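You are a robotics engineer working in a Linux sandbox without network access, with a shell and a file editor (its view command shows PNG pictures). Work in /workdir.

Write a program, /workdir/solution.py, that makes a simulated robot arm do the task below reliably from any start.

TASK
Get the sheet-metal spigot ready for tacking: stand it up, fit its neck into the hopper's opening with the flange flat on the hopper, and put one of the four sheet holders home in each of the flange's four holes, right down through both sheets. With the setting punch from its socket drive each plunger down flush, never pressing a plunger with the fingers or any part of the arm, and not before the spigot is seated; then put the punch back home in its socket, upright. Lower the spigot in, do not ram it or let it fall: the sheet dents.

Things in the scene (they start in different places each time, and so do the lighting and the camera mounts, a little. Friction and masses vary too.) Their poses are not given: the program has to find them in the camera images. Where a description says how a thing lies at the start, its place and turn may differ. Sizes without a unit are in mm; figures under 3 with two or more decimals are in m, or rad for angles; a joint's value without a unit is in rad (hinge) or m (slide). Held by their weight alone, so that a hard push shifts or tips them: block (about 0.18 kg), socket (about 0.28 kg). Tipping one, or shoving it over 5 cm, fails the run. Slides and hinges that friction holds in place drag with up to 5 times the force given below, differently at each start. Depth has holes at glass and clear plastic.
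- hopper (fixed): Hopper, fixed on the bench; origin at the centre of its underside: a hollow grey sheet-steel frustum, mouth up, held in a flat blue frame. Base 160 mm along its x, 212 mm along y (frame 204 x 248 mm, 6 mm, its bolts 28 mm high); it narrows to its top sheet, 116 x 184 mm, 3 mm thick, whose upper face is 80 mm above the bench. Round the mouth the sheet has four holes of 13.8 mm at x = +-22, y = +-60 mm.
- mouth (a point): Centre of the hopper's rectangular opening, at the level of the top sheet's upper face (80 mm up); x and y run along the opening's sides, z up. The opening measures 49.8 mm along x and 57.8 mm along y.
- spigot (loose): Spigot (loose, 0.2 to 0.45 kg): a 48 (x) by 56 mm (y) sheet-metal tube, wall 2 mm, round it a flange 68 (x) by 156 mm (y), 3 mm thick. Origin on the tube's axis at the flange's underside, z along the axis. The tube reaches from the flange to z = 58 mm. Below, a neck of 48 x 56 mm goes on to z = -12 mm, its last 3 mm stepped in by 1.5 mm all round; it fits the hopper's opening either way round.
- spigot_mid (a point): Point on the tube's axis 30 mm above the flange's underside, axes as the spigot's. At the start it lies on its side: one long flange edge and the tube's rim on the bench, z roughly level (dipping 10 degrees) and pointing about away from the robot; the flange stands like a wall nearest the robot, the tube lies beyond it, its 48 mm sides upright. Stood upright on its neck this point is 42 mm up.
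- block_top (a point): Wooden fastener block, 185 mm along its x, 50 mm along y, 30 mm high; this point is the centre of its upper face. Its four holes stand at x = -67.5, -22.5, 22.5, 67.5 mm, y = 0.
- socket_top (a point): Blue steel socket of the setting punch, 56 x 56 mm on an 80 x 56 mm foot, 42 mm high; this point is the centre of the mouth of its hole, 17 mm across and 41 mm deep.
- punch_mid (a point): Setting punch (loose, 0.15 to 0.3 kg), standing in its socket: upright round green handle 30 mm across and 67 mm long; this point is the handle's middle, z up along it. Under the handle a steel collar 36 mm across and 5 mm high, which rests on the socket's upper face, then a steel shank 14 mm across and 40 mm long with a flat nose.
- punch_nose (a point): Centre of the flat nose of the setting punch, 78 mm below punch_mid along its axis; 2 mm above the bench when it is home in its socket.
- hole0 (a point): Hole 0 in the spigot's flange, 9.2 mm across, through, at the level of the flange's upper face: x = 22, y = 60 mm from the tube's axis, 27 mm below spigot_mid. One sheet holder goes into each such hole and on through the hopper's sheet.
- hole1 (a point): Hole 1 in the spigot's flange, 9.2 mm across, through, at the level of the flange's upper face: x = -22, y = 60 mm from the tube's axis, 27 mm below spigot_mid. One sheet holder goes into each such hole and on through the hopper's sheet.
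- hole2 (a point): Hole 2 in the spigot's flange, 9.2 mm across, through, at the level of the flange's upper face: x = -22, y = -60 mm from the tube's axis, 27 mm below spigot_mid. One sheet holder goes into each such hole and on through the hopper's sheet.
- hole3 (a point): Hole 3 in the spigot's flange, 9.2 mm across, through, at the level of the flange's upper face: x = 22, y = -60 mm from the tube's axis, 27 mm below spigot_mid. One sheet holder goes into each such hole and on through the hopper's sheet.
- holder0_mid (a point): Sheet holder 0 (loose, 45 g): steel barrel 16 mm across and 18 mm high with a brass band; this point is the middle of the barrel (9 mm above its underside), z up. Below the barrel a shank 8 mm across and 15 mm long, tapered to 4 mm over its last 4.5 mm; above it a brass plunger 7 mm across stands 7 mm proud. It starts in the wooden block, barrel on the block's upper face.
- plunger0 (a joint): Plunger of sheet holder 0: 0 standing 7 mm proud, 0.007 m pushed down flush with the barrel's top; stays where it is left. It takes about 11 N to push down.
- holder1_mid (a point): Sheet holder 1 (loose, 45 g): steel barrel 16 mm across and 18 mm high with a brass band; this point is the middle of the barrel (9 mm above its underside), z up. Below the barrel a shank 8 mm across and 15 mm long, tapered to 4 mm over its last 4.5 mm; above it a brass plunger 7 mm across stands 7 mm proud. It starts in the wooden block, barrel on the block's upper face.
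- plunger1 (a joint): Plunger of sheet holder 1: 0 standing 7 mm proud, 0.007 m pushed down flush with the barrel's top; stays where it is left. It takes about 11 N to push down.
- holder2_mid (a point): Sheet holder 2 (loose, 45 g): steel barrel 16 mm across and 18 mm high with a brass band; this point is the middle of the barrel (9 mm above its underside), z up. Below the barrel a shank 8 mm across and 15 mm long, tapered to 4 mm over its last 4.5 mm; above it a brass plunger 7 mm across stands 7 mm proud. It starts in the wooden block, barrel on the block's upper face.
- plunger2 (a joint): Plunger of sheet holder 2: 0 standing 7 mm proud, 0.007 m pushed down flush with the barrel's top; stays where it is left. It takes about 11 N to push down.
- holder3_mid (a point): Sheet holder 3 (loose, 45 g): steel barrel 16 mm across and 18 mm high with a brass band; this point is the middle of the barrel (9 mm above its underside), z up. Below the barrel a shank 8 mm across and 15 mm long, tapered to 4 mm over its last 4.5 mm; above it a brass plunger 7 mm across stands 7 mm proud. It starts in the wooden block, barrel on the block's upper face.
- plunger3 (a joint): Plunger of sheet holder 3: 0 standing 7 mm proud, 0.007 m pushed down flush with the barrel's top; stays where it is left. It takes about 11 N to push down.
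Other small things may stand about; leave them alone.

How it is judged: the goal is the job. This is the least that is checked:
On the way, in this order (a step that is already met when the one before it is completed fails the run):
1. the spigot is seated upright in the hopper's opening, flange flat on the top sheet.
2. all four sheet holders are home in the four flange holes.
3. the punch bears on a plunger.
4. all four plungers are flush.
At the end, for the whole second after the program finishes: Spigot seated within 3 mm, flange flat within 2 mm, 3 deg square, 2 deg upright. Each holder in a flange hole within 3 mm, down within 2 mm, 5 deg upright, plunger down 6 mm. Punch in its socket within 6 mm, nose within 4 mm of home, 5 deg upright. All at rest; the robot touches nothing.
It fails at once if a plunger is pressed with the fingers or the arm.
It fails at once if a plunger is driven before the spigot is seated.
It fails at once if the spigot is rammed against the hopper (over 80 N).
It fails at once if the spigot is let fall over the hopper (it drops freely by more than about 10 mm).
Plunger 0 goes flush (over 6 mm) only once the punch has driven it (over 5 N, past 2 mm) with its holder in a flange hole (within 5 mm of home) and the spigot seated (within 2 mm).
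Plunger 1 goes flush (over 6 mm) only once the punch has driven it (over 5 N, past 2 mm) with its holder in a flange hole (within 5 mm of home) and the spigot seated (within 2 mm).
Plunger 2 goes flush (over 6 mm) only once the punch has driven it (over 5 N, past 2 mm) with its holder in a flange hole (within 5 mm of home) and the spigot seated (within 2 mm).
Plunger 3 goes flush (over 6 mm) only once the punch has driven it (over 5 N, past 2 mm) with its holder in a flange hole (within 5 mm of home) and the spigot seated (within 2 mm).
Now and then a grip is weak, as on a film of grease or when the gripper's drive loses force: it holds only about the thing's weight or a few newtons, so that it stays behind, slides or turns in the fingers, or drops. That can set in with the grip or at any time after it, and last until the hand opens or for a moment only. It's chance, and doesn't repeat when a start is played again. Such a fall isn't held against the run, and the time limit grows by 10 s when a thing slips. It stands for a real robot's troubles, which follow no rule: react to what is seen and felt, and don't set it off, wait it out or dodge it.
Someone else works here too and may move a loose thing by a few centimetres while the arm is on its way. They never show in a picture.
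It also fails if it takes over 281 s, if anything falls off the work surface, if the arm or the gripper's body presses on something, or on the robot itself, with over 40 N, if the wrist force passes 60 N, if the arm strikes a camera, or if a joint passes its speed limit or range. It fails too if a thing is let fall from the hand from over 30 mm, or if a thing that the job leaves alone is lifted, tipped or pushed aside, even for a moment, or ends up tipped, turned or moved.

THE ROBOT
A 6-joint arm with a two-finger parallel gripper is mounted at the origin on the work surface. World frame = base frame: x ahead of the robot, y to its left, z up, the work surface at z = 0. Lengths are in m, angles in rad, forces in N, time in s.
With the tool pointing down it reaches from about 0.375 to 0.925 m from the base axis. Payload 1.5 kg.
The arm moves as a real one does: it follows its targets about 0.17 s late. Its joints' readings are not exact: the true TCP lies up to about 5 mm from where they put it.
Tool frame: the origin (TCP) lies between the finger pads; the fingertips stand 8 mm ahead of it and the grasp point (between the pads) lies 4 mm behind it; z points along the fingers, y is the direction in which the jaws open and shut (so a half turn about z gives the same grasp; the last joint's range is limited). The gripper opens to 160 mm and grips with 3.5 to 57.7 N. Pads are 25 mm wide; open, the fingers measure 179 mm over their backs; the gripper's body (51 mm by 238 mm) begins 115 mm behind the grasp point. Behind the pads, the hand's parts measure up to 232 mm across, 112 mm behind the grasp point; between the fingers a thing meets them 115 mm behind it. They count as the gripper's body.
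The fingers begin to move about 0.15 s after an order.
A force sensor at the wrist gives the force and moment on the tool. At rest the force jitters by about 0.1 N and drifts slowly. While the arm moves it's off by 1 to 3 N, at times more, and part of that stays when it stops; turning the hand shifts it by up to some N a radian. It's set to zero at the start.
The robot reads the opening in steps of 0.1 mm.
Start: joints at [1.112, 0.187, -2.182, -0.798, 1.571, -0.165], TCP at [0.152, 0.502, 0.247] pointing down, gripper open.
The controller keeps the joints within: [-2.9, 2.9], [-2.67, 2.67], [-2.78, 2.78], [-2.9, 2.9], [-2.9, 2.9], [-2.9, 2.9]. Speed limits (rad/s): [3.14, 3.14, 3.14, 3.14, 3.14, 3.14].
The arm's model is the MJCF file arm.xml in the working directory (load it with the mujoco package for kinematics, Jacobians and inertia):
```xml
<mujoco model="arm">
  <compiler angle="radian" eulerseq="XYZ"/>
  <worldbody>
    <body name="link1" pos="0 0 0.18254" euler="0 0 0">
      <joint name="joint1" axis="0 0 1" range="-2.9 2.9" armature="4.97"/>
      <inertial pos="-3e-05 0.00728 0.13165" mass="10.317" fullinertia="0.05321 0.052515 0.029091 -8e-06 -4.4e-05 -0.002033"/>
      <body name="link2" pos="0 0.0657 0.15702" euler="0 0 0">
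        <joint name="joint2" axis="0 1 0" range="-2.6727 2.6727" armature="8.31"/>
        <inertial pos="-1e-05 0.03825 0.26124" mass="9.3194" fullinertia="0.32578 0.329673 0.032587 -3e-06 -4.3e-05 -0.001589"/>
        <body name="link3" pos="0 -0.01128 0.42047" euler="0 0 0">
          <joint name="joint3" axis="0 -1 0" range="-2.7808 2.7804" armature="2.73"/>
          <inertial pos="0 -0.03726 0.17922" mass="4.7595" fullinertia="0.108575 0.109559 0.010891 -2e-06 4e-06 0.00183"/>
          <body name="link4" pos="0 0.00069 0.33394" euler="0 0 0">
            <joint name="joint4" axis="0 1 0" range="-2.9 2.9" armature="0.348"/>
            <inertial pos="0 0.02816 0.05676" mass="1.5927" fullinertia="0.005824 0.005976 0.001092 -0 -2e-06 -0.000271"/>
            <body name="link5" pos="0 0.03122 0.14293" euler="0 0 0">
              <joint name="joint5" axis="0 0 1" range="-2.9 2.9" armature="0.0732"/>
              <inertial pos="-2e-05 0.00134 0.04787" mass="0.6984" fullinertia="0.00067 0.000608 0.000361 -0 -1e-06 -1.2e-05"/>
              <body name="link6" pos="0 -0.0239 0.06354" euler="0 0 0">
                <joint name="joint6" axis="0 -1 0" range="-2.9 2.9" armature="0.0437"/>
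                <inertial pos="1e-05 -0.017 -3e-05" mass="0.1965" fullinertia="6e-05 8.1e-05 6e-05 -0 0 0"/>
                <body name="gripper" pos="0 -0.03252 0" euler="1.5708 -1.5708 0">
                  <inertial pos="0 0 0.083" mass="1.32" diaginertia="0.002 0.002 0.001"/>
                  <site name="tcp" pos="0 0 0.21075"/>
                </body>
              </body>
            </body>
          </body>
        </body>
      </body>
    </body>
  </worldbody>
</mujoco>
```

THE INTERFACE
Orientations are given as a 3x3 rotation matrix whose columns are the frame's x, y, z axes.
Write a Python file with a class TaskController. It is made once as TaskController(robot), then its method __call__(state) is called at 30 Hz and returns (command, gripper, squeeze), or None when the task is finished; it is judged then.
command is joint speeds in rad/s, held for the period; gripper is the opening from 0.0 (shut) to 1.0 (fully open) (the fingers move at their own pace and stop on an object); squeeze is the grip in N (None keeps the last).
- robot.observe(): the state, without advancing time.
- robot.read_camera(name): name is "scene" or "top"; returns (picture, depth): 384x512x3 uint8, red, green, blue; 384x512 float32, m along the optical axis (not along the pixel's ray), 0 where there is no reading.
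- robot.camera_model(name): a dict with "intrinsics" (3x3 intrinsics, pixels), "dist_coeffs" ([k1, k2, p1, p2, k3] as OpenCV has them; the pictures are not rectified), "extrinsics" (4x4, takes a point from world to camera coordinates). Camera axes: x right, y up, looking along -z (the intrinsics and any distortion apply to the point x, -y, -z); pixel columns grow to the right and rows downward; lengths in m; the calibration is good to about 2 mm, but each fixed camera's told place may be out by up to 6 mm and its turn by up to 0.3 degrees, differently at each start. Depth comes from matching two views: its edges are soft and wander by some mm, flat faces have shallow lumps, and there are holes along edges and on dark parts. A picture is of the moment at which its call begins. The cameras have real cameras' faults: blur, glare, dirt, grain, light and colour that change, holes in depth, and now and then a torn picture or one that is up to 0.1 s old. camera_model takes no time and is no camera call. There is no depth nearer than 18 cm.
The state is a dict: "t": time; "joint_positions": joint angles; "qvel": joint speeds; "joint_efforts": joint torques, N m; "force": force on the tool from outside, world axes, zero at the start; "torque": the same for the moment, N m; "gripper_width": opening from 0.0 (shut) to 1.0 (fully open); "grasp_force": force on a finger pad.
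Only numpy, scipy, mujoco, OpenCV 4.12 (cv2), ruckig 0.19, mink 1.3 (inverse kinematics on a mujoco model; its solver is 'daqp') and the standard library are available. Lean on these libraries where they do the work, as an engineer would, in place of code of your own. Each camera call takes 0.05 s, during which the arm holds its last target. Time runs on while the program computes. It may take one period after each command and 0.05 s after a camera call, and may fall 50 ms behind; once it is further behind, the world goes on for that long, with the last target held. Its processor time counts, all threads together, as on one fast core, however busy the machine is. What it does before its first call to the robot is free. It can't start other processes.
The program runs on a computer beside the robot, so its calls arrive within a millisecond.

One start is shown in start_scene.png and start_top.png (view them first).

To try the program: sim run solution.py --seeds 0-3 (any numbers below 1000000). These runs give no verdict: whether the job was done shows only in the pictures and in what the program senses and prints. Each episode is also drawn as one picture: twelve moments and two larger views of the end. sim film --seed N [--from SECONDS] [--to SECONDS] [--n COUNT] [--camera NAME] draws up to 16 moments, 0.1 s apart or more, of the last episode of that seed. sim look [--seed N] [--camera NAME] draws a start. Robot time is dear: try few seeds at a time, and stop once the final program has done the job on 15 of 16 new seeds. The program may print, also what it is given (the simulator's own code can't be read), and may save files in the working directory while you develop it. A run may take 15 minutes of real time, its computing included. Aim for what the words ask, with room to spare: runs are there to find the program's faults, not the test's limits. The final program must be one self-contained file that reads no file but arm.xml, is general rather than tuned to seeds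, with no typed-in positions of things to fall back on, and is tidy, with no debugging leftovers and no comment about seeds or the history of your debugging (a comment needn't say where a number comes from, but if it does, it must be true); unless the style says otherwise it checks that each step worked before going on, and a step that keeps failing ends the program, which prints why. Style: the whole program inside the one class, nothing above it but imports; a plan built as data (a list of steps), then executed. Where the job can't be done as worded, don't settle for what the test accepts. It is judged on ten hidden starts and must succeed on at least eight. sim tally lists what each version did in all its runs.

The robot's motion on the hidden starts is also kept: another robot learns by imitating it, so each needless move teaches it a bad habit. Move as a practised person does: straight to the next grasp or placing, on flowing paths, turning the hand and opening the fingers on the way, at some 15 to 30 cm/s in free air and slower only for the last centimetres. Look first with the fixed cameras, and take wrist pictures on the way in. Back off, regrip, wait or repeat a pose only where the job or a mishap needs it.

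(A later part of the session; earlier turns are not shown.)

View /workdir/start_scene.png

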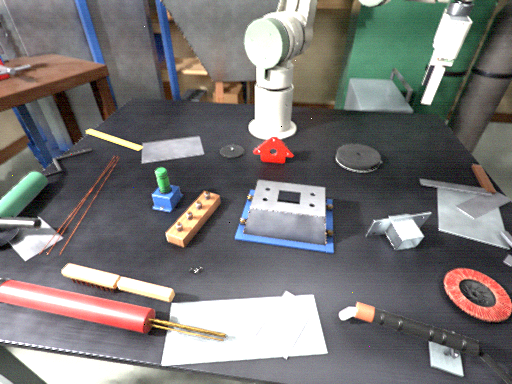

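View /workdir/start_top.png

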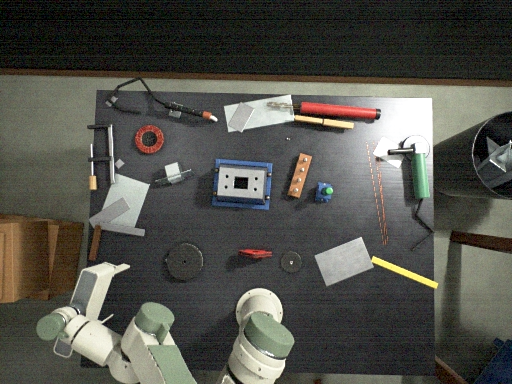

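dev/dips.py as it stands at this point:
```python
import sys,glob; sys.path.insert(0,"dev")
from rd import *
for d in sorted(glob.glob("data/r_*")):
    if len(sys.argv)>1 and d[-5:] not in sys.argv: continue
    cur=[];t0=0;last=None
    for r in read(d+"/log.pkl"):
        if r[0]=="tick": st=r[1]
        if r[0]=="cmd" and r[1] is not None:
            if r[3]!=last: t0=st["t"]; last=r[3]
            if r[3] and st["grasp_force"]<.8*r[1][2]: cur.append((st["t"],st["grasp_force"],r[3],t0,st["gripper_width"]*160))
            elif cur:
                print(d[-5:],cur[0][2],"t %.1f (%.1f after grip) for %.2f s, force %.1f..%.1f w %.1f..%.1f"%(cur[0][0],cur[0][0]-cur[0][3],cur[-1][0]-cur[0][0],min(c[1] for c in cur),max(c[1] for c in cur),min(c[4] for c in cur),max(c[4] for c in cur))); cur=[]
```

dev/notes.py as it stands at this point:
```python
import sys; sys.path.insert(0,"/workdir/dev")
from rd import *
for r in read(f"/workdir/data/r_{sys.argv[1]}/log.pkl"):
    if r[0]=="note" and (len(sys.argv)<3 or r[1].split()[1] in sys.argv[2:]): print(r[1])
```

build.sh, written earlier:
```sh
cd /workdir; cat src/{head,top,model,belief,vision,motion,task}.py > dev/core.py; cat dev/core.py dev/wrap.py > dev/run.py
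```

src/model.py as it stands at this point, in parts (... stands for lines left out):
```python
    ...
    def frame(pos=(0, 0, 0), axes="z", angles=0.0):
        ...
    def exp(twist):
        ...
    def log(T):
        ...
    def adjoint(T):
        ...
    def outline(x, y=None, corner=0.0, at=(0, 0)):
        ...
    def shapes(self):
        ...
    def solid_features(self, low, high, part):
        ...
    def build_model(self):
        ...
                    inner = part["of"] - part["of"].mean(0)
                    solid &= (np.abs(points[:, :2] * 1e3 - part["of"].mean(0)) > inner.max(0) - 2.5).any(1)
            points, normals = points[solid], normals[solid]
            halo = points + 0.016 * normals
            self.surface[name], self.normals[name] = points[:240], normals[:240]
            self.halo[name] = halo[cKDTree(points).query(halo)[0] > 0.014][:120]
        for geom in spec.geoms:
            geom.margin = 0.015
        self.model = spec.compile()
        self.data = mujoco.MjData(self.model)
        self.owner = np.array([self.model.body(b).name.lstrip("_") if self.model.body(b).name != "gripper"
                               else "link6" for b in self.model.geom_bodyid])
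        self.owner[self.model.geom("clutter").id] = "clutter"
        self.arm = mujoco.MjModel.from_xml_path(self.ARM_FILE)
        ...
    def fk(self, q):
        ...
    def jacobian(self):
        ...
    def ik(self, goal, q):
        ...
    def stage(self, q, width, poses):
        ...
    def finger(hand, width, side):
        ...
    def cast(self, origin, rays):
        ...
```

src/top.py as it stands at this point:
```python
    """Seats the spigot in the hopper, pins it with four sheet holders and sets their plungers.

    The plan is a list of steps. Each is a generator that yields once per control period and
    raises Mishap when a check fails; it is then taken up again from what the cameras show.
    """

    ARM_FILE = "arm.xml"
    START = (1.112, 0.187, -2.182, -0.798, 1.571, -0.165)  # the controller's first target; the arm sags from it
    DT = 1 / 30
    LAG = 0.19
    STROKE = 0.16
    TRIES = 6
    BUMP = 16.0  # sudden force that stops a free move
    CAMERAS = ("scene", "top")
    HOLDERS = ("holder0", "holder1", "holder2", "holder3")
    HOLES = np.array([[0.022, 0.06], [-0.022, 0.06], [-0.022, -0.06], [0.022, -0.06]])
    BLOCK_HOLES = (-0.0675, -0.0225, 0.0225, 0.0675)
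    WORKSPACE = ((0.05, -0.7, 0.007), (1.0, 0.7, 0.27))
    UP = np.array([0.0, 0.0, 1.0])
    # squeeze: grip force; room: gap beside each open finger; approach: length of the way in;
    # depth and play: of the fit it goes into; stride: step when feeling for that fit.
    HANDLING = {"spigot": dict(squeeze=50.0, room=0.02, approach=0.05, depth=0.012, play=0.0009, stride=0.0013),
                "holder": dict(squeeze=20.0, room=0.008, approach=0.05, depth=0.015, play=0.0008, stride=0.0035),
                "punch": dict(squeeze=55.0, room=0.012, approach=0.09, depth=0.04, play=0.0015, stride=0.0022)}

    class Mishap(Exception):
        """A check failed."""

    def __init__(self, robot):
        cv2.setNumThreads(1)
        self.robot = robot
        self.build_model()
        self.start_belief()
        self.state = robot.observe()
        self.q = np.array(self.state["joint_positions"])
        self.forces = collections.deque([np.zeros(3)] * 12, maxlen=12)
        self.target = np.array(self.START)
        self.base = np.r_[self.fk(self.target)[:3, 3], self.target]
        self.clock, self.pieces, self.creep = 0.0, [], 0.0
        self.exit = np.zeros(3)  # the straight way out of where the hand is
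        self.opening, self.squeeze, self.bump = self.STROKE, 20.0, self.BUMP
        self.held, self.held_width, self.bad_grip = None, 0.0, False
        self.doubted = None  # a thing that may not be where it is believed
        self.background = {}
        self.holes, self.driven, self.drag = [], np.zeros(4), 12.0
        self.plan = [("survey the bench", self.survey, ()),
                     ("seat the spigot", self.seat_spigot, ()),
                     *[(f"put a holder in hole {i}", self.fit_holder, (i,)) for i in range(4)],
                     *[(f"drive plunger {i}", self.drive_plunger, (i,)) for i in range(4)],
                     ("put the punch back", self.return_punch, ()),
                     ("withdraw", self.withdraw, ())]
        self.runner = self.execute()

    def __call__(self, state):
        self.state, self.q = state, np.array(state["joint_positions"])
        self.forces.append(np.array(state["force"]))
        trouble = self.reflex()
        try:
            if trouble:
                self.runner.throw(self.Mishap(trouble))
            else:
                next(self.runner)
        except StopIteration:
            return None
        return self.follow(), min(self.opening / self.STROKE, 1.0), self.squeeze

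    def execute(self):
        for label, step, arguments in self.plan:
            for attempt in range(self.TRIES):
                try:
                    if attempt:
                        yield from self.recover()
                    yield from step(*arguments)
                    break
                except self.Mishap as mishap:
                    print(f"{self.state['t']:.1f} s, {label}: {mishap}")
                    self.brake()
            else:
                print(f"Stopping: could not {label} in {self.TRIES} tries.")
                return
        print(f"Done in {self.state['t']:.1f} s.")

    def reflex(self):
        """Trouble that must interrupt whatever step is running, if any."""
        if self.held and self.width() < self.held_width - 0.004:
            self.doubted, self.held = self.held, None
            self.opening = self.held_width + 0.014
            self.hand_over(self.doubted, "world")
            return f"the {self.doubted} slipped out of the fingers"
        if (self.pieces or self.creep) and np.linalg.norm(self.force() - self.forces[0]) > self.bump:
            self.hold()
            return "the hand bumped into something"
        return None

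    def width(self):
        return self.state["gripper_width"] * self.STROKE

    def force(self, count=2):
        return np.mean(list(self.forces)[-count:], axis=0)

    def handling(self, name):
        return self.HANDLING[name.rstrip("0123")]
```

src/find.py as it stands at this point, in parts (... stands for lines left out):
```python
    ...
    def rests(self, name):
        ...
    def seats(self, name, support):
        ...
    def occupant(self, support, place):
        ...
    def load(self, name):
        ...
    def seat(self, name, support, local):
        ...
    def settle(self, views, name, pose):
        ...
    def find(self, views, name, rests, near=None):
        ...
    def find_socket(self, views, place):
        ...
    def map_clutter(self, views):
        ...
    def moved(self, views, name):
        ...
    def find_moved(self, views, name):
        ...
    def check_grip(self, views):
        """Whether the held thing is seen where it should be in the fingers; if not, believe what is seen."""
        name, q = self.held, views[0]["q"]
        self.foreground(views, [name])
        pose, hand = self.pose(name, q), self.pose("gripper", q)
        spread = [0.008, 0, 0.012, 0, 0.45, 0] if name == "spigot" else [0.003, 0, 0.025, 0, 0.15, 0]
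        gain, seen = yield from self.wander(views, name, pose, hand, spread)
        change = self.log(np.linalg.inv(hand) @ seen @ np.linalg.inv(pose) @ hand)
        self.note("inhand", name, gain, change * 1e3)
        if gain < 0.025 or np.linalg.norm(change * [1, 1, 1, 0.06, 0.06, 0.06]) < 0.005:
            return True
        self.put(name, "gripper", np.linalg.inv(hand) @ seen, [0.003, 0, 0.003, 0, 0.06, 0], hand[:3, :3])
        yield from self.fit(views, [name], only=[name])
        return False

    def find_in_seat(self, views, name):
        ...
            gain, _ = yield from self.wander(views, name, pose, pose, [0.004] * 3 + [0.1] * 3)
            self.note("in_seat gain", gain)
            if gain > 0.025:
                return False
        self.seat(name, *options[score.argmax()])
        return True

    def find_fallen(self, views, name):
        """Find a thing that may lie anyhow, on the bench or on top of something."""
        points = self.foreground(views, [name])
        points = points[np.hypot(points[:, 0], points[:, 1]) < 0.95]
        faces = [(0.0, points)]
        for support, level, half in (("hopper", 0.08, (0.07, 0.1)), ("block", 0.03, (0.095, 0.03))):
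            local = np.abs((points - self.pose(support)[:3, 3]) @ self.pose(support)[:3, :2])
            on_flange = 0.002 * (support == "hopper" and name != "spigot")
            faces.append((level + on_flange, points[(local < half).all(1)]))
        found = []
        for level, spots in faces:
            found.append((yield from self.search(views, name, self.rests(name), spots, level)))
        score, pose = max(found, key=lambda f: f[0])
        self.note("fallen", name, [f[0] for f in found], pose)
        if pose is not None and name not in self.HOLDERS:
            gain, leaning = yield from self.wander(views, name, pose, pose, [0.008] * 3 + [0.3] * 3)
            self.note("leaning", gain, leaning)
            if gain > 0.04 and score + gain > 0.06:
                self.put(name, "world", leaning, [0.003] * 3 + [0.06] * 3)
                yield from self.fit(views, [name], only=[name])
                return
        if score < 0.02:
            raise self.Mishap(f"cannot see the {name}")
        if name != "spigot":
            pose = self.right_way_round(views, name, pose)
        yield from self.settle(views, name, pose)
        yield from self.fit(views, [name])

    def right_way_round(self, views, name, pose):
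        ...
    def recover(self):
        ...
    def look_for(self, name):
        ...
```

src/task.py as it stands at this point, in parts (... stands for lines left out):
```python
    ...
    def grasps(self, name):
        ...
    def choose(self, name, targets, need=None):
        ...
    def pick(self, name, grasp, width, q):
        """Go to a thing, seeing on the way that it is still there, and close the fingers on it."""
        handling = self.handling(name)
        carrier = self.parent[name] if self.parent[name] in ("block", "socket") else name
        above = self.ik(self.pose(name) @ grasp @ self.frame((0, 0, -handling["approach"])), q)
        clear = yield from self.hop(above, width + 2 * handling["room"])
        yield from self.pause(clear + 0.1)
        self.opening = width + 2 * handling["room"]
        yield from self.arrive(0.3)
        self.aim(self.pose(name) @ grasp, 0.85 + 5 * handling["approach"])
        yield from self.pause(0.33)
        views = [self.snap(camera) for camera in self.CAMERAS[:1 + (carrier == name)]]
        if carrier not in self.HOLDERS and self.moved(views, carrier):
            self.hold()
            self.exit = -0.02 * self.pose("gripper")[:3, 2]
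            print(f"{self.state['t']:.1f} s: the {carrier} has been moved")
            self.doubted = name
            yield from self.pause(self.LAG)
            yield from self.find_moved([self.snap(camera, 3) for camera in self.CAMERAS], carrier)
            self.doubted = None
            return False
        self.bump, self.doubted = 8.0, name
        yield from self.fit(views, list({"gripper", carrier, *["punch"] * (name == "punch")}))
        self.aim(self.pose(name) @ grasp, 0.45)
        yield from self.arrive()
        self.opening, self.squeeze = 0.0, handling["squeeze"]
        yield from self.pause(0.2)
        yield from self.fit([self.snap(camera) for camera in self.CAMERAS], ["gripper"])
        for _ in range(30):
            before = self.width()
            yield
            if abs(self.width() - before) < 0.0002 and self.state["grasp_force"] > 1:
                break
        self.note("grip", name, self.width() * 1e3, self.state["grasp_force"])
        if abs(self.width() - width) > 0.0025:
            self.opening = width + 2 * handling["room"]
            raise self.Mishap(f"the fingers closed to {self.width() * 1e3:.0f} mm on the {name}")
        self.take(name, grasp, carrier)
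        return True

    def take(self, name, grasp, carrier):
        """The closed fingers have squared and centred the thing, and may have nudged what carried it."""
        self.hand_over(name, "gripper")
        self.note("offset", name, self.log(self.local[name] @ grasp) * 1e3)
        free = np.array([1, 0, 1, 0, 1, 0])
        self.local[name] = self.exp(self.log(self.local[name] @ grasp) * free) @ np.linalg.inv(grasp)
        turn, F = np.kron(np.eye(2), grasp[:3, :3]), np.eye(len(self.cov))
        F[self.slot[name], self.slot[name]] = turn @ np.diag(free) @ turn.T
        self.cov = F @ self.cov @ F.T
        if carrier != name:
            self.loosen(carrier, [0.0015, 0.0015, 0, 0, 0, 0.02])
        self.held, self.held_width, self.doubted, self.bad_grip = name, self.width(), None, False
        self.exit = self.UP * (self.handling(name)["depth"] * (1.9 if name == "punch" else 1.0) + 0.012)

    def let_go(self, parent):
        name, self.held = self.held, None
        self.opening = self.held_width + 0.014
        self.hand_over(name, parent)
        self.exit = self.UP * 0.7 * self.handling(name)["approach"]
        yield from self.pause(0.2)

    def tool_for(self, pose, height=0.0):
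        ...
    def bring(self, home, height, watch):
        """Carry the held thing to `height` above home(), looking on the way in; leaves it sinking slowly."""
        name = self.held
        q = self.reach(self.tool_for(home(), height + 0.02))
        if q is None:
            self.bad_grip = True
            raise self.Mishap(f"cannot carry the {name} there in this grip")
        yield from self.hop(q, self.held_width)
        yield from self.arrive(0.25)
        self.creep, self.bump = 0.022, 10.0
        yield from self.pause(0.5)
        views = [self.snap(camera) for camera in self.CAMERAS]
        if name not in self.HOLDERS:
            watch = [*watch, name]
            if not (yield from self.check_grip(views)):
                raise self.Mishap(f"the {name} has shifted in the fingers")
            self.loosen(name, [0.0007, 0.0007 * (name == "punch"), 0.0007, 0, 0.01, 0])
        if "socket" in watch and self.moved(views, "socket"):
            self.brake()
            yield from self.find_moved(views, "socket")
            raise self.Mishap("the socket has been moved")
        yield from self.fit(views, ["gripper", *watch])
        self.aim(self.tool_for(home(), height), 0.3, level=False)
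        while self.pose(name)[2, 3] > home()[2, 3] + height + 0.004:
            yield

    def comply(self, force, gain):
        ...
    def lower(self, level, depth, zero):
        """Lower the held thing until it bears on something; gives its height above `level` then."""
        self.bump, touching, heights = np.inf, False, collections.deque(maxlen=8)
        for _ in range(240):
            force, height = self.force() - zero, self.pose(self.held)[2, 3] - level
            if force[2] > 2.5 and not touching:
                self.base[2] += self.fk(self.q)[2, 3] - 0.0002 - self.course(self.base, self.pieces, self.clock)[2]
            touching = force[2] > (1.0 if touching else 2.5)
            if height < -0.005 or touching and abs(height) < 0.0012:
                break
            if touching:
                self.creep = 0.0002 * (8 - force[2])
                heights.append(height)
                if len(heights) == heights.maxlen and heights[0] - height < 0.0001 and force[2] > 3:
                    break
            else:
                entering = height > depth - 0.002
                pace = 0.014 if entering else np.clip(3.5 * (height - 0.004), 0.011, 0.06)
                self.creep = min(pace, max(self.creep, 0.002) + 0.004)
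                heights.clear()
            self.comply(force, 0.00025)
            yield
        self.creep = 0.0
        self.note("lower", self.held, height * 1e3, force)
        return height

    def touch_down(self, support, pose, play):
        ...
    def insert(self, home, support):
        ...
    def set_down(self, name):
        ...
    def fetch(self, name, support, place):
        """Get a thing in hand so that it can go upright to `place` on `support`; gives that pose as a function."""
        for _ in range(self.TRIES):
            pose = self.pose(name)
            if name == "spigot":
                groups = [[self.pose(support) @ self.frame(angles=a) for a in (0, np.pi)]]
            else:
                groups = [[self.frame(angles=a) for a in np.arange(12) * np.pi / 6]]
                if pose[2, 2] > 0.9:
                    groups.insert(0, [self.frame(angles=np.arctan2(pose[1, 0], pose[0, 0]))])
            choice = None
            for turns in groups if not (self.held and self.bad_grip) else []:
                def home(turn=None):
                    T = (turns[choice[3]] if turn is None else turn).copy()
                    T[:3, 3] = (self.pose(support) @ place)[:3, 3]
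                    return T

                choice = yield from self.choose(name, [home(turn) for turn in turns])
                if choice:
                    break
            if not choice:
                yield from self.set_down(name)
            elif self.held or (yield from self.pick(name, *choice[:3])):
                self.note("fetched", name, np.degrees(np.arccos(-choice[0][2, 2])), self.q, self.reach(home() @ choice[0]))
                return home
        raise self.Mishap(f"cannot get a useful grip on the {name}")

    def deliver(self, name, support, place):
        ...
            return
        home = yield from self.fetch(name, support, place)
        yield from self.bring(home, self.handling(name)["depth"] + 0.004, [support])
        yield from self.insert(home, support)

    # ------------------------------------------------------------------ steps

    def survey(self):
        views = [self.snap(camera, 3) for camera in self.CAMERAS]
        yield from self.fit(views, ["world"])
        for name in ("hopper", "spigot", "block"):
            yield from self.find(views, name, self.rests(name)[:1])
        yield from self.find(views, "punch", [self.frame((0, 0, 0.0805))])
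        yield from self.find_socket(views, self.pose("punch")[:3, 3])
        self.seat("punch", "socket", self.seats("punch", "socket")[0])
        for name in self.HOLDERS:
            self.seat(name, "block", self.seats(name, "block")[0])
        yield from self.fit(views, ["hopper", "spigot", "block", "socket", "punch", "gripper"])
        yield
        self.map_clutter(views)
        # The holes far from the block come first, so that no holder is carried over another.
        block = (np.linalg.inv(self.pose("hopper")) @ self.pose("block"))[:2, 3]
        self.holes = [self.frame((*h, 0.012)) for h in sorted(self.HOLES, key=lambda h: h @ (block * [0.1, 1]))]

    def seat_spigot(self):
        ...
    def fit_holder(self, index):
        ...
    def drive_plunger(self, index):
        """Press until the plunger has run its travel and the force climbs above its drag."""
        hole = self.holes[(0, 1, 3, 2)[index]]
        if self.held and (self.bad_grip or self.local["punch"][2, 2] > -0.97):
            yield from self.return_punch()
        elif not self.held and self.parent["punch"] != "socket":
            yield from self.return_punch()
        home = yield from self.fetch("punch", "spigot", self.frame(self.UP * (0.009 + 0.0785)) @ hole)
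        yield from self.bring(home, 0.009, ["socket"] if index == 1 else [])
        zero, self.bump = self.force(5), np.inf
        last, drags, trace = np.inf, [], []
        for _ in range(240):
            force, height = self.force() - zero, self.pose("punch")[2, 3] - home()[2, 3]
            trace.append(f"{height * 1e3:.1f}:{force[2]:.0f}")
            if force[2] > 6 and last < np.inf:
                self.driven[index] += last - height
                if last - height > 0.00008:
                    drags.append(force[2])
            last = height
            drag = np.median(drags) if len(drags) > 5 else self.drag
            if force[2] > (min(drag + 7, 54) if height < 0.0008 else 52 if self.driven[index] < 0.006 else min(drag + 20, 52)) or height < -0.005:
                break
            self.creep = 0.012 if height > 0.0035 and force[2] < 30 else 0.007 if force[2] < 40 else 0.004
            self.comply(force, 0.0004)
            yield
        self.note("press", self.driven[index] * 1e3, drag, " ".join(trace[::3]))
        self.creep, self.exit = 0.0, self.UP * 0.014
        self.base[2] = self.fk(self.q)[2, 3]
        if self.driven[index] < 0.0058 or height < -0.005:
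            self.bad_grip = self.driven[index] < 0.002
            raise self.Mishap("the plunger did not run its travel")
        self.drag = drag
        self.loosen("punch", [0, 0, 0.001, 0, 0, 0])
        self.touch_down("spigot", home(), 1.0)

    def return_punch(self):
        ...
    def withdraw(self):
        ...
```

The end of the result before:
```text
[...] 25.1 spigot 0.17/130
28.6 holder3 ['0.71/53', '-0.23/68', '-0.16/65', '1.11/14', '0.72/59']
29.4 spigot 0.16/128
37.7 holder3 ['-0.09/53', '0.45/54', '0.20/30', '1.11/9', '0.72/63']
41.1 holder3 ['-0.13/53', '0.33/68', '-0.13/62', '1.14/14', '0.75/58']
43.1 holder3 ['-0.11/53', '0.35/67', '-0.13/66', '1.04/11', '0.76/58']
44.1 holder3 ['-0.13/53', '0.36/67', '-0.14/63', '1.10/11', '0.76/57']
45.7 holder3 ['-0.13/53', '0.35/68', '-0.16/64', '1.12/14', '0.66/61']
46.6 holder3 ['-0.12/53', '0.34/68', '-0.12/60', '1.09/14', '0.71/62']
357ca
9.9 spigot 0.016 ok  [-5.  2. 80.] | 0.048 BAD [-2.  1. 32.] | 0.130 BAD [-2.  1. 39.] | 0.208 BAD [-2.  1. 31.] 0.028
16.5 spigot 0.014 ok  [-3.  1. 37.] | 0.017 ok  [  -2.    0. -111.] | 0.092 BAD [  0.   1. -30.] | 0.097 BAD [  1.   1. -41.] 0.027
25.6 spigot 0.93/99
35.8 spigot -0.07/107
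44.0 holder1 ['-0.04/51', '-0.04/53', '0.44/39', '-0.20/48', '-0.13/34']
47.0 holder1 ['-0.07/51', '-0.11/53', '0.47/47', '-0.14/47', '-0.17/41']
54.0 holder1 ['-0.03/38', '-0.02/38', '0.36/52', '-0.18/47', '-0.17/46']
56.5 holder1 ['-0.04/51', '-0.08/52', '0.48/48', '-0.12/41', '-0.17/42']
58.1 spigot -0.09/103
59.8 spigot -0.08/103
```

```bash
cd /workdir && python - <<'E'
s=open("src/model.py").read().replace("geom.margin = 0.015","geom.margin = 0.02"); open("src/model.py","w").write(s)
s=open("src/motion.py").read()
a=s.index("    def arch("); b=s.index("    def aim(")
s=s[:a]+'''    def arch(self, start, goal, rise, up, down):
        """Pieces of a course out along `exit`, up, across and down, and the times at which it crosses.

        It sets off across once it is `up` above the start, and is across while still `down` above the goal.
        """
        level = max(start[2] + max(self.exit[2], up + 0.01 * (up > 0)), goal[2] + down + 0.01 * (down > 0)) + rise
        out = self.shift(self.exit)
        lift = self.shift(self.UP * min(level - start[2] - self.exit[2], max(up - self.exit[2], 0) + 2 * rise + 0.015))
        sink = self.shift(self.UP * -min(level - goal[2], down + rise + 0.04))
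        cross = goal - start - out - lift - sink
        t_out = self.duration(out) + 0.05 if self.exit.any() else self.DT
        t_lift, t_cross, t_sink = self.duration(lift), self.duration(cross), self.duration(sink) + 0.15
        pieces = [(0.0, t_out, out), (0.4 * t_out, t_lift, lift)]
        free = next(t for t in np.arange(0, 5, 0.02) if self.course(np.zeros(9), pieces, t)[2] >= up - 1e-9)
        lead = next(u for u in np.arange(0, 1.01, 0.02) if (1 - self.ease(1 - u)) * -sink[2] >= down - 1e-9) * t_sink
        slack = t_cross * (0.0002 / (np.linalg.norm(cross[:3]) + 0.02)) ** (1 / 3)  # while it has barely moved
        begin = max(0.0, free - slack)
        end = max(begin + t_cross + max(lead - slack, 0.1), 0.4 * t_out + 0.5 * t_lift + t_sink * (sink[2] < -0.01))
        return pieces + [(begin, t_cross, cross), (end - t_sink, t_sink, sink)], free

    def obstruction(self, start, goal, pieces, free, width):
        """The first time at which a course comes too near something or leaves the joints' range, if any."""
        poses, q, time = self.poses(), self.joints_at(start, self.target), free
        while time < pieces[-1][0] + pieces[-1][1]:
            point = self.course(start, pieces, time)
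            q = self.joints_at(point, q)
            if q is None or not self.allowed(q, 0.025):
                return time
            # Near its ends the course may pass as close to things as the ends themselves are.
            gap = min(0.013, 0.4 * min(np.linalg.norm(point[:2] - end[:2]) for end in (start, goal)) - 0.002)
            need = dict.fromkeys(["left", "right"], gap)
            if self.held:
                poses[self.held], need[self.held] = self.pose(self.held, q), gap
            fingers = max(width, self.width() - 0.12 * max(time - free - 0.5, 0))
            room = min(self.clearance(q + self.joint_error, w, poses, need) for w in {fingers, min(width, self.width())})
            if room < -0.001:
                return time
            time += 0.035 + 4 * room
        return None

    def hop(self, q_goal, width):
        """Set out for the joint angles q_goal on a low, free arch; gives the time until it is clear of the start."""
        start, goal = self.destination(), self.point_for(q_goal)
        rise, up, down = 0.0, 0.75 * self.exit[2], 0.0
        for count in range(30):
            pieces, free = self.arch(start, goal, rise, up, down)
            time = self.obstruction(start, goal, pieces, free, width)
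            if time is None:
                break
            here = self.course(start, pieces, time)
            behind, ahead = (np.linalg.norm(here[:2] - end[:2]) for end in (start, goal))
            if behind < min(0.04, ahead):
                up += 0.012
            elif ahead < 0.04:
                down += 0.012
            else:
                rise += 0.015
            if count % 5 == 4:
                yield
        else:
            raise self.Mishap("there is no free path")
        self.note("hop", count, rise, up, down, np.array([p[:2] for p in pieces]).ravel())
        self.pieces += [(self.clock + begin, span, delta) for begin, span, delta in pieces]
        self.loosen("joints", [0.0003] * 6)
        self.exit, self.bump, self.wary = np.zeros(3), self.BUMP, self.clock + 0.7
        return free

'''+s[b:]
open("src/motion.py","w").write(s)

s=open("src/top.py").read()
s=s.replace('''        self.opening, self.squeeze, self.bump = self.STROKE, 20.0, self.BUMP
        self.held, self.held_width, self.bad_grip = None, 0.0, False
''','''        self.bump, self.wary = self.BUMP, 0.0  # the force that counts as a bump, and from when
        self.opening, self.squeeze = self.STROKE, 20.0
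        self.held, self.held_width = None, 0.0
        self.weakened, self.bad_grip = False, False  # the grip has been felt to sag; it is of no use
''')
s=s.replace('''        if (self.pieces or self.creep) and np''','''        if self.held and self.state["grasp_force"] < 0.7 * self.squeeze:
            self.weakened = True
        if (self.pieces or self.creep) and self.clock > self.wary and np''')
a=s.index("    def execute("); b=s.index("    def reflex(")
s=s[:a]+'''    def execute(self):
        """Run the plan. After a mishap it is gone through from the top; steps that are done cost nothing."""
        failures = collections.Counter()
        while True:
            try:
                if failures:
                    yield from self.recover()
                for label, step, arguments in self.plan:
                    yield from step(*arguments)
                print(f"Done in {self.state['t']:.1f} s.")
                return
            except self.Mishap as mishap:
                print(f"{self.state['t']:.1f} s, {label}: {mishap}")
                self.brake()
                failures[label] += 1
                if failures[label] == self.TRIES:
                    print(f"Stopping: could not {label} in {self.TRIES} tries.")
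                    return

'''+s[b:]
s=s.replace("self.holes, self.driven, self.drag = [], np.zeros(4), 12.0","self.holes, self.driven, self.flush, self.drag = [], np.zeros(4), set(), 12.0")
open("src/top.py","w").write(s)

s=open("src/find.py").read()
a=s.index("        if gain < 0.025 or"); b=s.index("    def find_fallen(")
s=s[:a]+'''        sagged, self.weakened = self.weakened, False
        if gain < (0.02 if sagged else 0.035) or np.linalg.norm(change * [1, 1, 1, 0.05, 0.05, 0.05]) < 0.0065:
            self.blur_grip(0.002 if sagged else 0.0007)
            return True
        self.put(name, "gripper", np.linalg.inv(hand) @ seen, [0.003, 0, 0.003, 0, 0.06, 0], hand[:3, :3])
        yield from self.fit(views, [name], only=[name])
        return False

    def blur_grip(self, sigma):
        """The held thing may have slid and turned a little between the pads."""
        A, s = self.adjoint(np.linalg.inv(self.local[self.held])), self.slot[self.held]
        self.cov[s, s] += A @ np.diag(np.square([sigma, 0, sigma, 0, 15 * sigma, 0])) @ A.T

    def find_in_seat(self, views, name):
        """Whether a thing is seen sitting in one of its seats; if so, believe it."""
        supports = {"spigot": ["hopper"], "punch": ["socket"]}.get(name, ["block", "spigot"])
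        options = [(support, seat) for support in supports for seat in self.seats(name, support)]
        poses = [self.pose(support) @ seat for support, seat in options]
        shown = [share * (count >= 15) for share, count in (self.presence(views, name, pose) for pose in poses)]
        best = np.argmax(shown)
        self.note("in_seat", name, np.array(shown))
        if shown[best] < (0.4 if name in self.HOLDERS else 0.65):
            return False
        if name not in self.HOLDERS:
            self.foreground(views, self.load(name))
            gain, seen = yield from self.wander(views, name, poses[best], poses[best], [0.004] * 3 + [0.1] * 3)
            change = self.log(np.linalg.inv(poses[best]) @ seen)
            self.note("in_seat gain", gain, change * 1e3)
            if gain > 0.03 and np.linalg.norm(change * [1, 1, 1, 0.05, 0.05, 0]) > 0.006:
                return False
        self.seat(name, *options[best])
        return True

'''+s[b:]
open("src/find.py","w").write(s)

s=open("src/task.py").read()
s=s.replace('''        self.bump, self.doubted = 8.0, name
''','''        if name in self.HOLDERS and self.presence(views, "spigot", self.pose("spigot"))[0] < 0.5:
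            self.hold()
            self.doubted = "spigot"
            raise self.Mishap("the spigot is no longer in its seat")
        self.bump, self.doubted = 8.0, name
''')
s=s.replace('''        self.held, self.held_width, self.doubted, self.bad_grip = name, self.width(), None, False
''','''        self.held, self.held_width, self.doubted = name, self.width(), None
        self.weakened = self.bad_grip = False
''')
s=s.replace('''            self.loosen(name, [0.0007, 0.0007 * (name == "punch"), 0.0007, 0, 0.01, 0])
''','')
s=s.replace('''self.exit = self.UP * 0.7 * self.handling(name)["approach"]''','''self.exit = self.UP * 0.8 * self.handling(name)["approach"]''')
s=s.replace('''        self.bump, touching, heights = np.inf, False, collections.deque(maxlen=8)''','''        self.bump, touching = np.inf, False
        heights = collections.deque(maxlen=8 if self.held in self.HOLDERS else 3)  # a tapered tip may yet slide in''')
s=s.replace('''        self.creep, self.exit = 0.0, self.UP * 0.014
        self.base[2] = self.fk(self.q)[2, 3]
''','''        self.hold()
        self.exit = self.UP * 0.014
''')
s=s.replace('''        self.drag = drag
''','''        self.drag = drag
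        self.flush.add(index)
''').replace('''        hole = self.holes[(0, 1, 3, 2)[index]]
''','''        if index in self.flush:
            return
        hole = self.holes[(0, 1, 3, 2)[index]]
''')
s=s.replace('''    def survey(self):
''','''    def survey(self):
        if self.holes:
            return
''').replace("np.arccos(-choice[0][2, 2])","np.arccos(min(1, -choice[0][2, 2]))")
open("src/task.py","w").write(s)
E
echo "{}" > dev/cfg.txt; bash dev/build.sh; mkdir -p data/old; mv data/r_* data/old/; time sim run dev/run.py --seeds 3-6
```

```text
seed 3: ran (78.37 s, 2.05 s of it while the program computed)
  peaks (forces smoothed over 0.04 s; joint_speed as a share of its limit): {'wrist_N': 18.93, 'joint_speed': 0.57}; upsets: ['spigot was moved 25 mm at 2.9 s']
  printed:
    id 357ca
    4.2 s: the spigot has been moved
    Done in 77.1 s.
seed 4: ran (72.57 s, 1.32 s of it while the program computed)
  peaks (forces smoothed over 0.04 s; joint_speed as a share of its limit): {'wrist_N': 18.19, 'joint_speed': 0.73}
  printed:
    id 3a5b0
    Done in 71.3 s.
seed 5: ran (73.04 s, 1.46 s of it while the program computed)
  peaks (forces smoothed over 0.04 s; joint_speed as a share of its limit): {'wrist_N': 18.88, 'joint_speed': 0.73}
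  printed:
    id c2b2f
    Done in 71.7 s.
seed 6: ran (72.05 s, 1.1 s of it while the program computed)
  peaks (forces smoothed over 0.04 s; joint_speed as a share of its limit): {'wrist_N': 17.63, 'joint_speed': 0.68}
  printed:
    id 3f921
    Done in 70.8 s.
seed 3 drawn, picture: /workdir/pics/film_20_3.png
seed 4 drawn, picture: /workdir/pics/film_20_4.png
seed 5 drawn, picture: /workdir/pics/film_20_5.png
seed 6 drawn, picture: /workdir/pics/film_20_6.png
4 run

real	1m42.248s
user	0m0.029s
sys	0m0.000s
```

```bash
cd /workdir && python dev/dips.py; for i in 357ca 3a5b0 c2b2f 3f921; do echo == $i; python dev/notes.py $i lower felt inhand press in_seat| cut -c1-100; done; python dev/notes.py 3f921 hop
```

View /workdir/pics/film_20_6.png

```text
3f921 holder0 t 16.7 (2.7 after grip) for 0.03 s, force 3.5..6.2 w 15.0..15.2
== 357ca
10.52 inhand spigot 0.03971781 [ -2.93   0.     4.97   0.   -43.15   0.  ]
11.48 lower spigot 1.380 [-1.14  0.01  5.98]
16.91 inhand spigot 0.016535625 [-1.41 -0.    1.35 -0.   54.76 -0.  ]
18.07 lower spigot 8.546 [-2.13  0.39 11.64]
18.94 lower spigot 8.594 [-1.08  0.56  8.69]
19.88 lower spigot 8.651 [0.61 0.88 7.56]
21.68 lower spigot -0.152 [ 0.04 -0.74  5.74]
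21.68 felt spigot [ 0.11  1.29 -0.15 -0.03  0.    0.01]
29.95 lower holder0 -0.089 [-0.5  -0.15  3.83]
29.95 felt holder0 [ 0.06 -0.02 -0.08  0.   -0.   -0.  ]
38.62 lower holder1 -0.037 [-0.88 -0.06  3.41]
38.62 felt holder1 [ 0.08 -0.03 -0.03  0.   -0.   -0.  ]
46.89 lower holder2 0.020 [-0.5   0.27  3.86]
46.89 felt holder2 [ 0.06 -0.04  0.03 -0.   -0.   -0.  ]
54.58 lower holder3 -0.037 [-0.71 -0.1   3.01]
54.58 felt holder3 [ 0.07 -0.05 -0.03 -0.   -0.   -0.  ]
60.17 inhand punch 0.008669041 [ -0.25  -0.    -0.97  -0.   -50.24   0.  ]
62.03 press 7.078 12.457 12.7:0 10.4:-0 8.7:-0 7.6:0 6.8:2 6.7:8 6.3:13 5.0:12 3.8:13 2.6:13 1.5:12 
62.03 felt punch [  3.98  -1.    -0.35  -3.28 -13.57   0.08]
63.23 inhand punch 0.015780628 [ -0.13   0.     2.23   0.   -31.03  -0.  ]
65.10 press 7.113 12.302 12.6:-0 10.2:-0 8.6:-0 7.5:-0 6.9:3 6.8:8 6.4:12 5.2:12 4.0:12 2.8:12 1.6:1
65.10 felt punch [  4.01  -1.01  -0.29  -3.24 -13.77   0.06]
66.97 inhand punch 0.0046653897 [ -0.32   0.     1.85  -0.   -91.15   0.  ]
68.83 press 7.085 12.304 12.6:0 10.5:0 8.7:-0 7.6:-0 7.0:3 6.9:8 6.5:12 5.2:13 4.0:12 2.8:12 1.6:12 
68.83 felt punch [  3.71  -1.88  -0.14  -6.39 -13.09   0.15]
70.10 inhand punch 0.005056247 [ -1.46  -0.     1.19  -0.   -34.73   0.  ]
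71.90 press 7.071 12.226 12.6:0 10.4:0 8.7:-0 7.6:0 7.1:4 6.9:10 6.3:12 5.0:12 3.8:12 2.6:12 1.5:12 
71.90 felt punch [  3.33  -1.83  -0.03  -6.43 -11.98   0.33]
73.57 inhand punch 0.0059082583 [  -2.14    0.      2.36   -0.   -100.35    0.  ]
75.80 lower punch 0.124 [-0.9   0.56  3.55]
75.80 felt punch [-0.15  0.16  0.13 -0.    0.   -0.  ]
== 3a5b0
8.38 inhand spigot 0.058782667 [-1.62  0.   -4.07 -0.    4.83  0.  ]
10.34 lower spigot -0.587 [-0.52 -0.27  2.86]
10.34 felt spigot [-0.05 -0.02 -0.58  0.    0.    0.  ]
19.52 lower holder1 -0.126 [-0.45 -0.18  2.61]
19.52 felt holder1 [ 0.08  0.04 -0.12  0.   -0.   -0.  ]
28.93 lower holder0 -0.024 [-0.76 -0.13  3.51]
28.93 felt holder0 [ 0.07  0.04 -0.02  0.   -0.   -0.  ]
37.92 lower holder2 -0.208 [-1.1  -0.23  3.84]
37.92 felt holder2 [ 0.09  0.03 -0.2   0.   -0.   -0.  ]
46.23 lower holder3 -0.169 [-1.04  0.04  2.97]
46.23 felt holder3 [ 0.08  0.03 -0.16  0.   -0.   -0.  ]
52.70 inhand punch 0.006317064 [ -0.44   0.    -1.09   0.   -35.19   0.  ]
54.93 press 7.108 12.074 12.7:-0 10.5:-0 8.9:-0 7.8:-0 6.9:1 6.9:4 6.7:8 6.6:11 6.2:12 4.8:12 3.6:12
54.93 felt punch [-4.49 -0.53 -0.32 -1.94 17.12  0.18]
56.20 inhand punch 0.0067683756 [ 1.83  0.   -1.05  0.   37.06  0.  ]
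58.33 press 7.089 12.383 12.6:0 10.4:0 9.0:-0 7.8:0 7.2:2 7.1:5 7.0:10 6.8:13 5.6:12 4.4:12 3.2:12 2
58.33 felt punch [-4.5  -0.83  0.   -2.32 16.69  0.44]
60.20 inhand punch 0.0021472126 [ -0.14   0.     0.08   0.   -14.28   0.  ]
62.30 press 7.112 11.766 12.5:-0 10.2:-0 8.5:-0 7.5:-0 7.0:2 6.9:5 6.7:10 6.3:12 5.1:12 3.9:12 2.6:1
62.30 felt punch [-4.71  0.33 -0.25  0.45 16.44 -0.05]
63.50 inhand punch 0.007963307 [ -0.43  -0.     1.42   0.   -10.45   0.  ]
65.67 press 7.080 12.280 12.5:-0 10.5:0 8.7:-0 7.6:-0 7.1:2 6.9:5 6.8:10 6.6:12 5.5:12 4.2:12 3.0:12
65.67 felt punch [-4.62  0.25 -0.18  0.6  16.99  0.14]
67.77 inhand punch 0.014226034 [ -2.8    0.     4.34   0.   -48.19  -0.  ]
70.00 lower punch 0.092 [-0.49  0.08  3.59]
70.00 felt punch [ 0.18 -0.08  0.1   0.   -0.    0.01]
== c2b2f
8.38 inhand spigot 0.034665704 [-3.12  0.   -2.35  0.   26.99  0.  ]
10.21 lower spigot 0.340 [-0.87 -0.28  2.87]
10.21 felt spigot [-0.04  0.    0.34 -0.    0.    0.  ]
19.43 lower holder3 -0.008 [-0.11  0.04  2.84]
19.43 felt holder3 [-0.09  0.01 -0.   -0.    0.   -0.  ]
29.14 lower holder2 -0.083 [-0.73 -0.21  2.73]
29.14 felt holder2 [-0.1   0.01 -0.08 -0.    0.   -0.  ]
38.60 lower holder1 -0.105 [-0.95 -0.16  3.15]
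38.60 felt holder1 [-0.1   0.03 -0.1  -0.    0.   -0.  ]
47.61 lower holder0 -0.053 [-0.57  0.19  2.69]
47.61 felt holder0 [-0.1   0.03 -0.05 -0.    0.   -0.  ]
53.41 inhand punch 0.0011025667 [ -0.08  -0.    -2.22  -0.   -40.24  -0.  ]
55.64 press 7.084 12.374 12.7:-0 10.5:-0 8.8:-0 7.7:0 6.9:1 6.8:4 6.8:9 6.8:12 6.2:12 4.8:12 3.4:12 
55.64 felt punch [  4.04  -1.33  -0.34  -5.23 -16.19  -0.09]
56.91 inhand punch 0.010080799 [ 1.73  0.   -1.77 -0.    0.74 -0.  ]
59.04 press 7.076 12.546 12.3:-0 10.2:-0 8.5:-0 7.4:0 7.0:3 6.8:6 6.8:11 6.6:13 5.4:13 4.0:13 2.7:13
59.04 felt punch [  4.08  -1.31  -0.23  -5.03 -15.96   0.12]
60.91 inhand punch 0.004860781 [  0.48  -0.     0.39   0.   -10.84  -0.  ]
63.01 press 7.047 11.974 12.0:-0 9.7:-1 8.4:-1 7.5:-0 7.0:1 6.9:4 6.9:9 6.7:12 5.7:12 4.3:12 3.1:12 
63.01 felt punch [  3.84  -2.17  -0.18  -7.49 -14.32   0.06]
64.21 inhand punch 0.008131929 [  0.54  -0.    -0.35  -0.   -41.8   -0.  ]
66.38 press 7.103 11.600 12.6:-0 10.3:-0 8.6:-0 7.6:-0 7.1:2 6.9:5 6.8:10 6.6:12 5.4:12 4.0:12 2.7:1
66.38 felt punch [  3.62  -1.94  -0.23  -7.47 -14.47   0.11]
68.21 inhand punch 0.009695694 [ -0.73  -0.     0.48  -0.   -55.69  -0.  ]
70.47 lower punch 0.448 [-0.59  0.14  3.38]
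70.47 felt punch [-0.14  0.13  0.46 -0.01  0.    0.  ]
== 3f921
8.17 inhand spigot 0.0008579269 [-0.93 -0.    0.28  0.   -3.19 -0.  ]
10.10 lower spigot -0.665 [-1.51 -0.16  2.98]
10.10 felt spigot [-0.06  0.01 -0.67 -0.    0.    0.  ]
18.43 lower holder0 6.987 [ 1.   -0.14  4.  ]
19.97 in_seat holder0 [ 0.02 -0.09 -0.12  0.75 -0.03]
28.32 lower holder1 0.114 [-0.73 -0.09  2.56]
28.32 felt holder1 [ 0.08  0.    0.12  0.   -0.   -0.  ]
37.10 lower holder2 0.066 [-0.77  0.06  2.8 ]
37.10 felt holder2 [ 0.08 -0.01  0.07  0.   -0.   -0.  ]
45.44 lower holder3 0.102 [-0.54  0.11  3.05]
45.44 felt holder3 [ 0.08 -0.01  0.1   0.   -0.   -0.  ]
51.12 inhand punch 0.019334078 [ -1.63   0.     0.55   0.   -28.87   0.  ]
53.22 press 7.139 12.382 12.8:-0 10.6:-0 8.8:-0 7.7:0 7.1:2 7.0:6 6.9:10 6.6:12 5.5:12 4.2:12 3.0:12
53.22 felt punch [  4.09  -1.24  -0.14  -4.49 -15.27   0.09]
54.48 inhand punch 0.005369626 [-0.54  0.    0.54 -0.   -8.79  0.  ]
56.48 press 7.147 12.408 12.8:-0 10.6:-0 8.8:-0 7.8:0 7.3:2 7.1:6 7.1:11 6.4:12 5.2:12 3.9:12 2.7:13
56.48 felt punch [  4.09  -1.28   0.06  -4.22 -14.95   0.05]
58.32 inhand punch 0.0036119893 [ 0.84  0.    3.75 -0.   -8.51  0.  ]
60.35 press 7.119 11.911 12.6:0 10.2:-0 8.5:-1 7.5:-0 7.0:2 6.9:6 6.8:11 6.0:12 4.7:12 3.5:12 2.3:12
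60.35 felt punch [  3.7   -1.93  -0.24  -6.86 -13.64   0.3 ]
61.55 inhand punch 0.0100969225 [ 0.74  0.    0.28  0.    7.15 -0.  ]
63.68 press 7.041 12.036 12.5:-0 10.2:-0 8.5:-1 7.6:-0 7.0:2 6.9:5 6.8:10 6.4:12 5.2:12 3.9:12 2.7:1
63.68 felt punch [  4.07  -1.73  -0.15  -7.34 -15.08   0.67]
65.42 inhand punch 0.007866308 [  0.07  -0.     0.67   0.   -24.01  -0.  ]
66.38 lower punch 39.366 [-0.99  0.7   5.96]
67.28 lower punch 39.654 [-0.97  0.74  6.98]
69.48 lower punch 0.040 [-0.48  0.53  3.46]
69.48 felt punch [-2.28  0.6   0.05  0.01 -0.   -0.  ]
1.33 hop 0 0.000 0.000 0.000 [0.   0.03 0.01 0.3  0.   1.85 1.25 0.7 ]
4.77 hop 2 0.030 0.018 0.000 [0.   0.48 0.19 0.77 0.1  2.72 2.29 0.63]
10.33 hop 3 0.015 0.054 0.000 [0.   0.6  0.24 0.55 0.35 1.86 1.49 0.82]
13.96 hop 4 0.060 0.020 0.000 [0.   0.5  0.2  0.95 0.16 2.08 1.49 0.85]
20.00 hop 0 0.000 0.000 0.000 [0.   0.03 0.01 0.3  0.   2.16 1.55 0.7 ]
23.60 hop 3 0.045 0.020 0.000 [0.   0.5  0.2  0.88 0.16 2.07 1.59 0.74]
28.56 hop 3 0.000 0.066 0.000 [0.   0.6  0.24 0.52 0.42 2.14 1.96 0.7 ]
32.63 hop 0 0.000 0.020 0.000 [0.   0.5  0.2  0.36 0.17 1.9  1.72 0.45]
37.33 hop 0 0.000 0.030 0.000 [0.   0.6  0.24 0.3  0.25 2.   1.65 0.7 ]
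41.01 hop 0 0.000 0.020 0.000 [0.   0.5  0.2  0.36 0.17 1.89 1.72 0.45]
45.67 hop 0 0.000 0.030 0.000 [0.   0.6  0.24 0.34 0.27 1.07 0.99 0.45]
48.65 hop 2 0.030 0.066 0.000 [0.   0.86 0.35 0.75 0.39 1.52 1.38 0.63]
53.22 hop 0 0.000 0.011 0.000 [0.   0.41 0.16 0.36 0.17 0.62 0.44 0.45]
56.48 hop 3 0.000 0.046 0.000 [0.   0.41 0.16 0.57 0.44 0.93 0.86 0.61]
60.35 hop 0 0.000 0.011 0.000 [0.   0.41 0.16 0.36 0.18 0.55 0.38 0.45]
63.68 hop 0 0.000 0.011 0.000 [0.   0.41 0.16 0.3  0.15 1.11 0.65 0.7 ]
```

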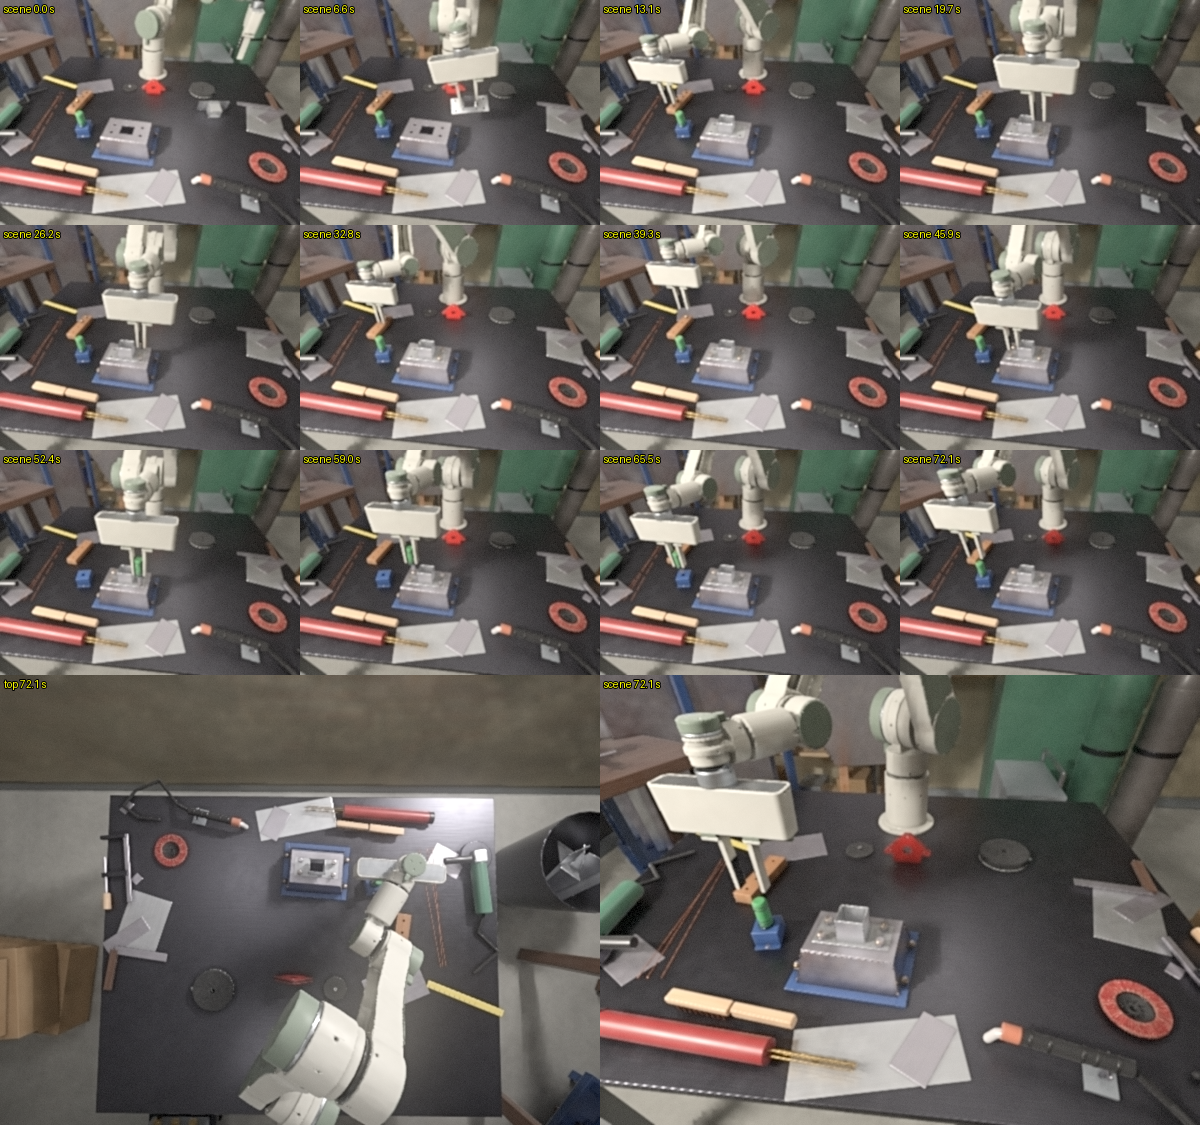

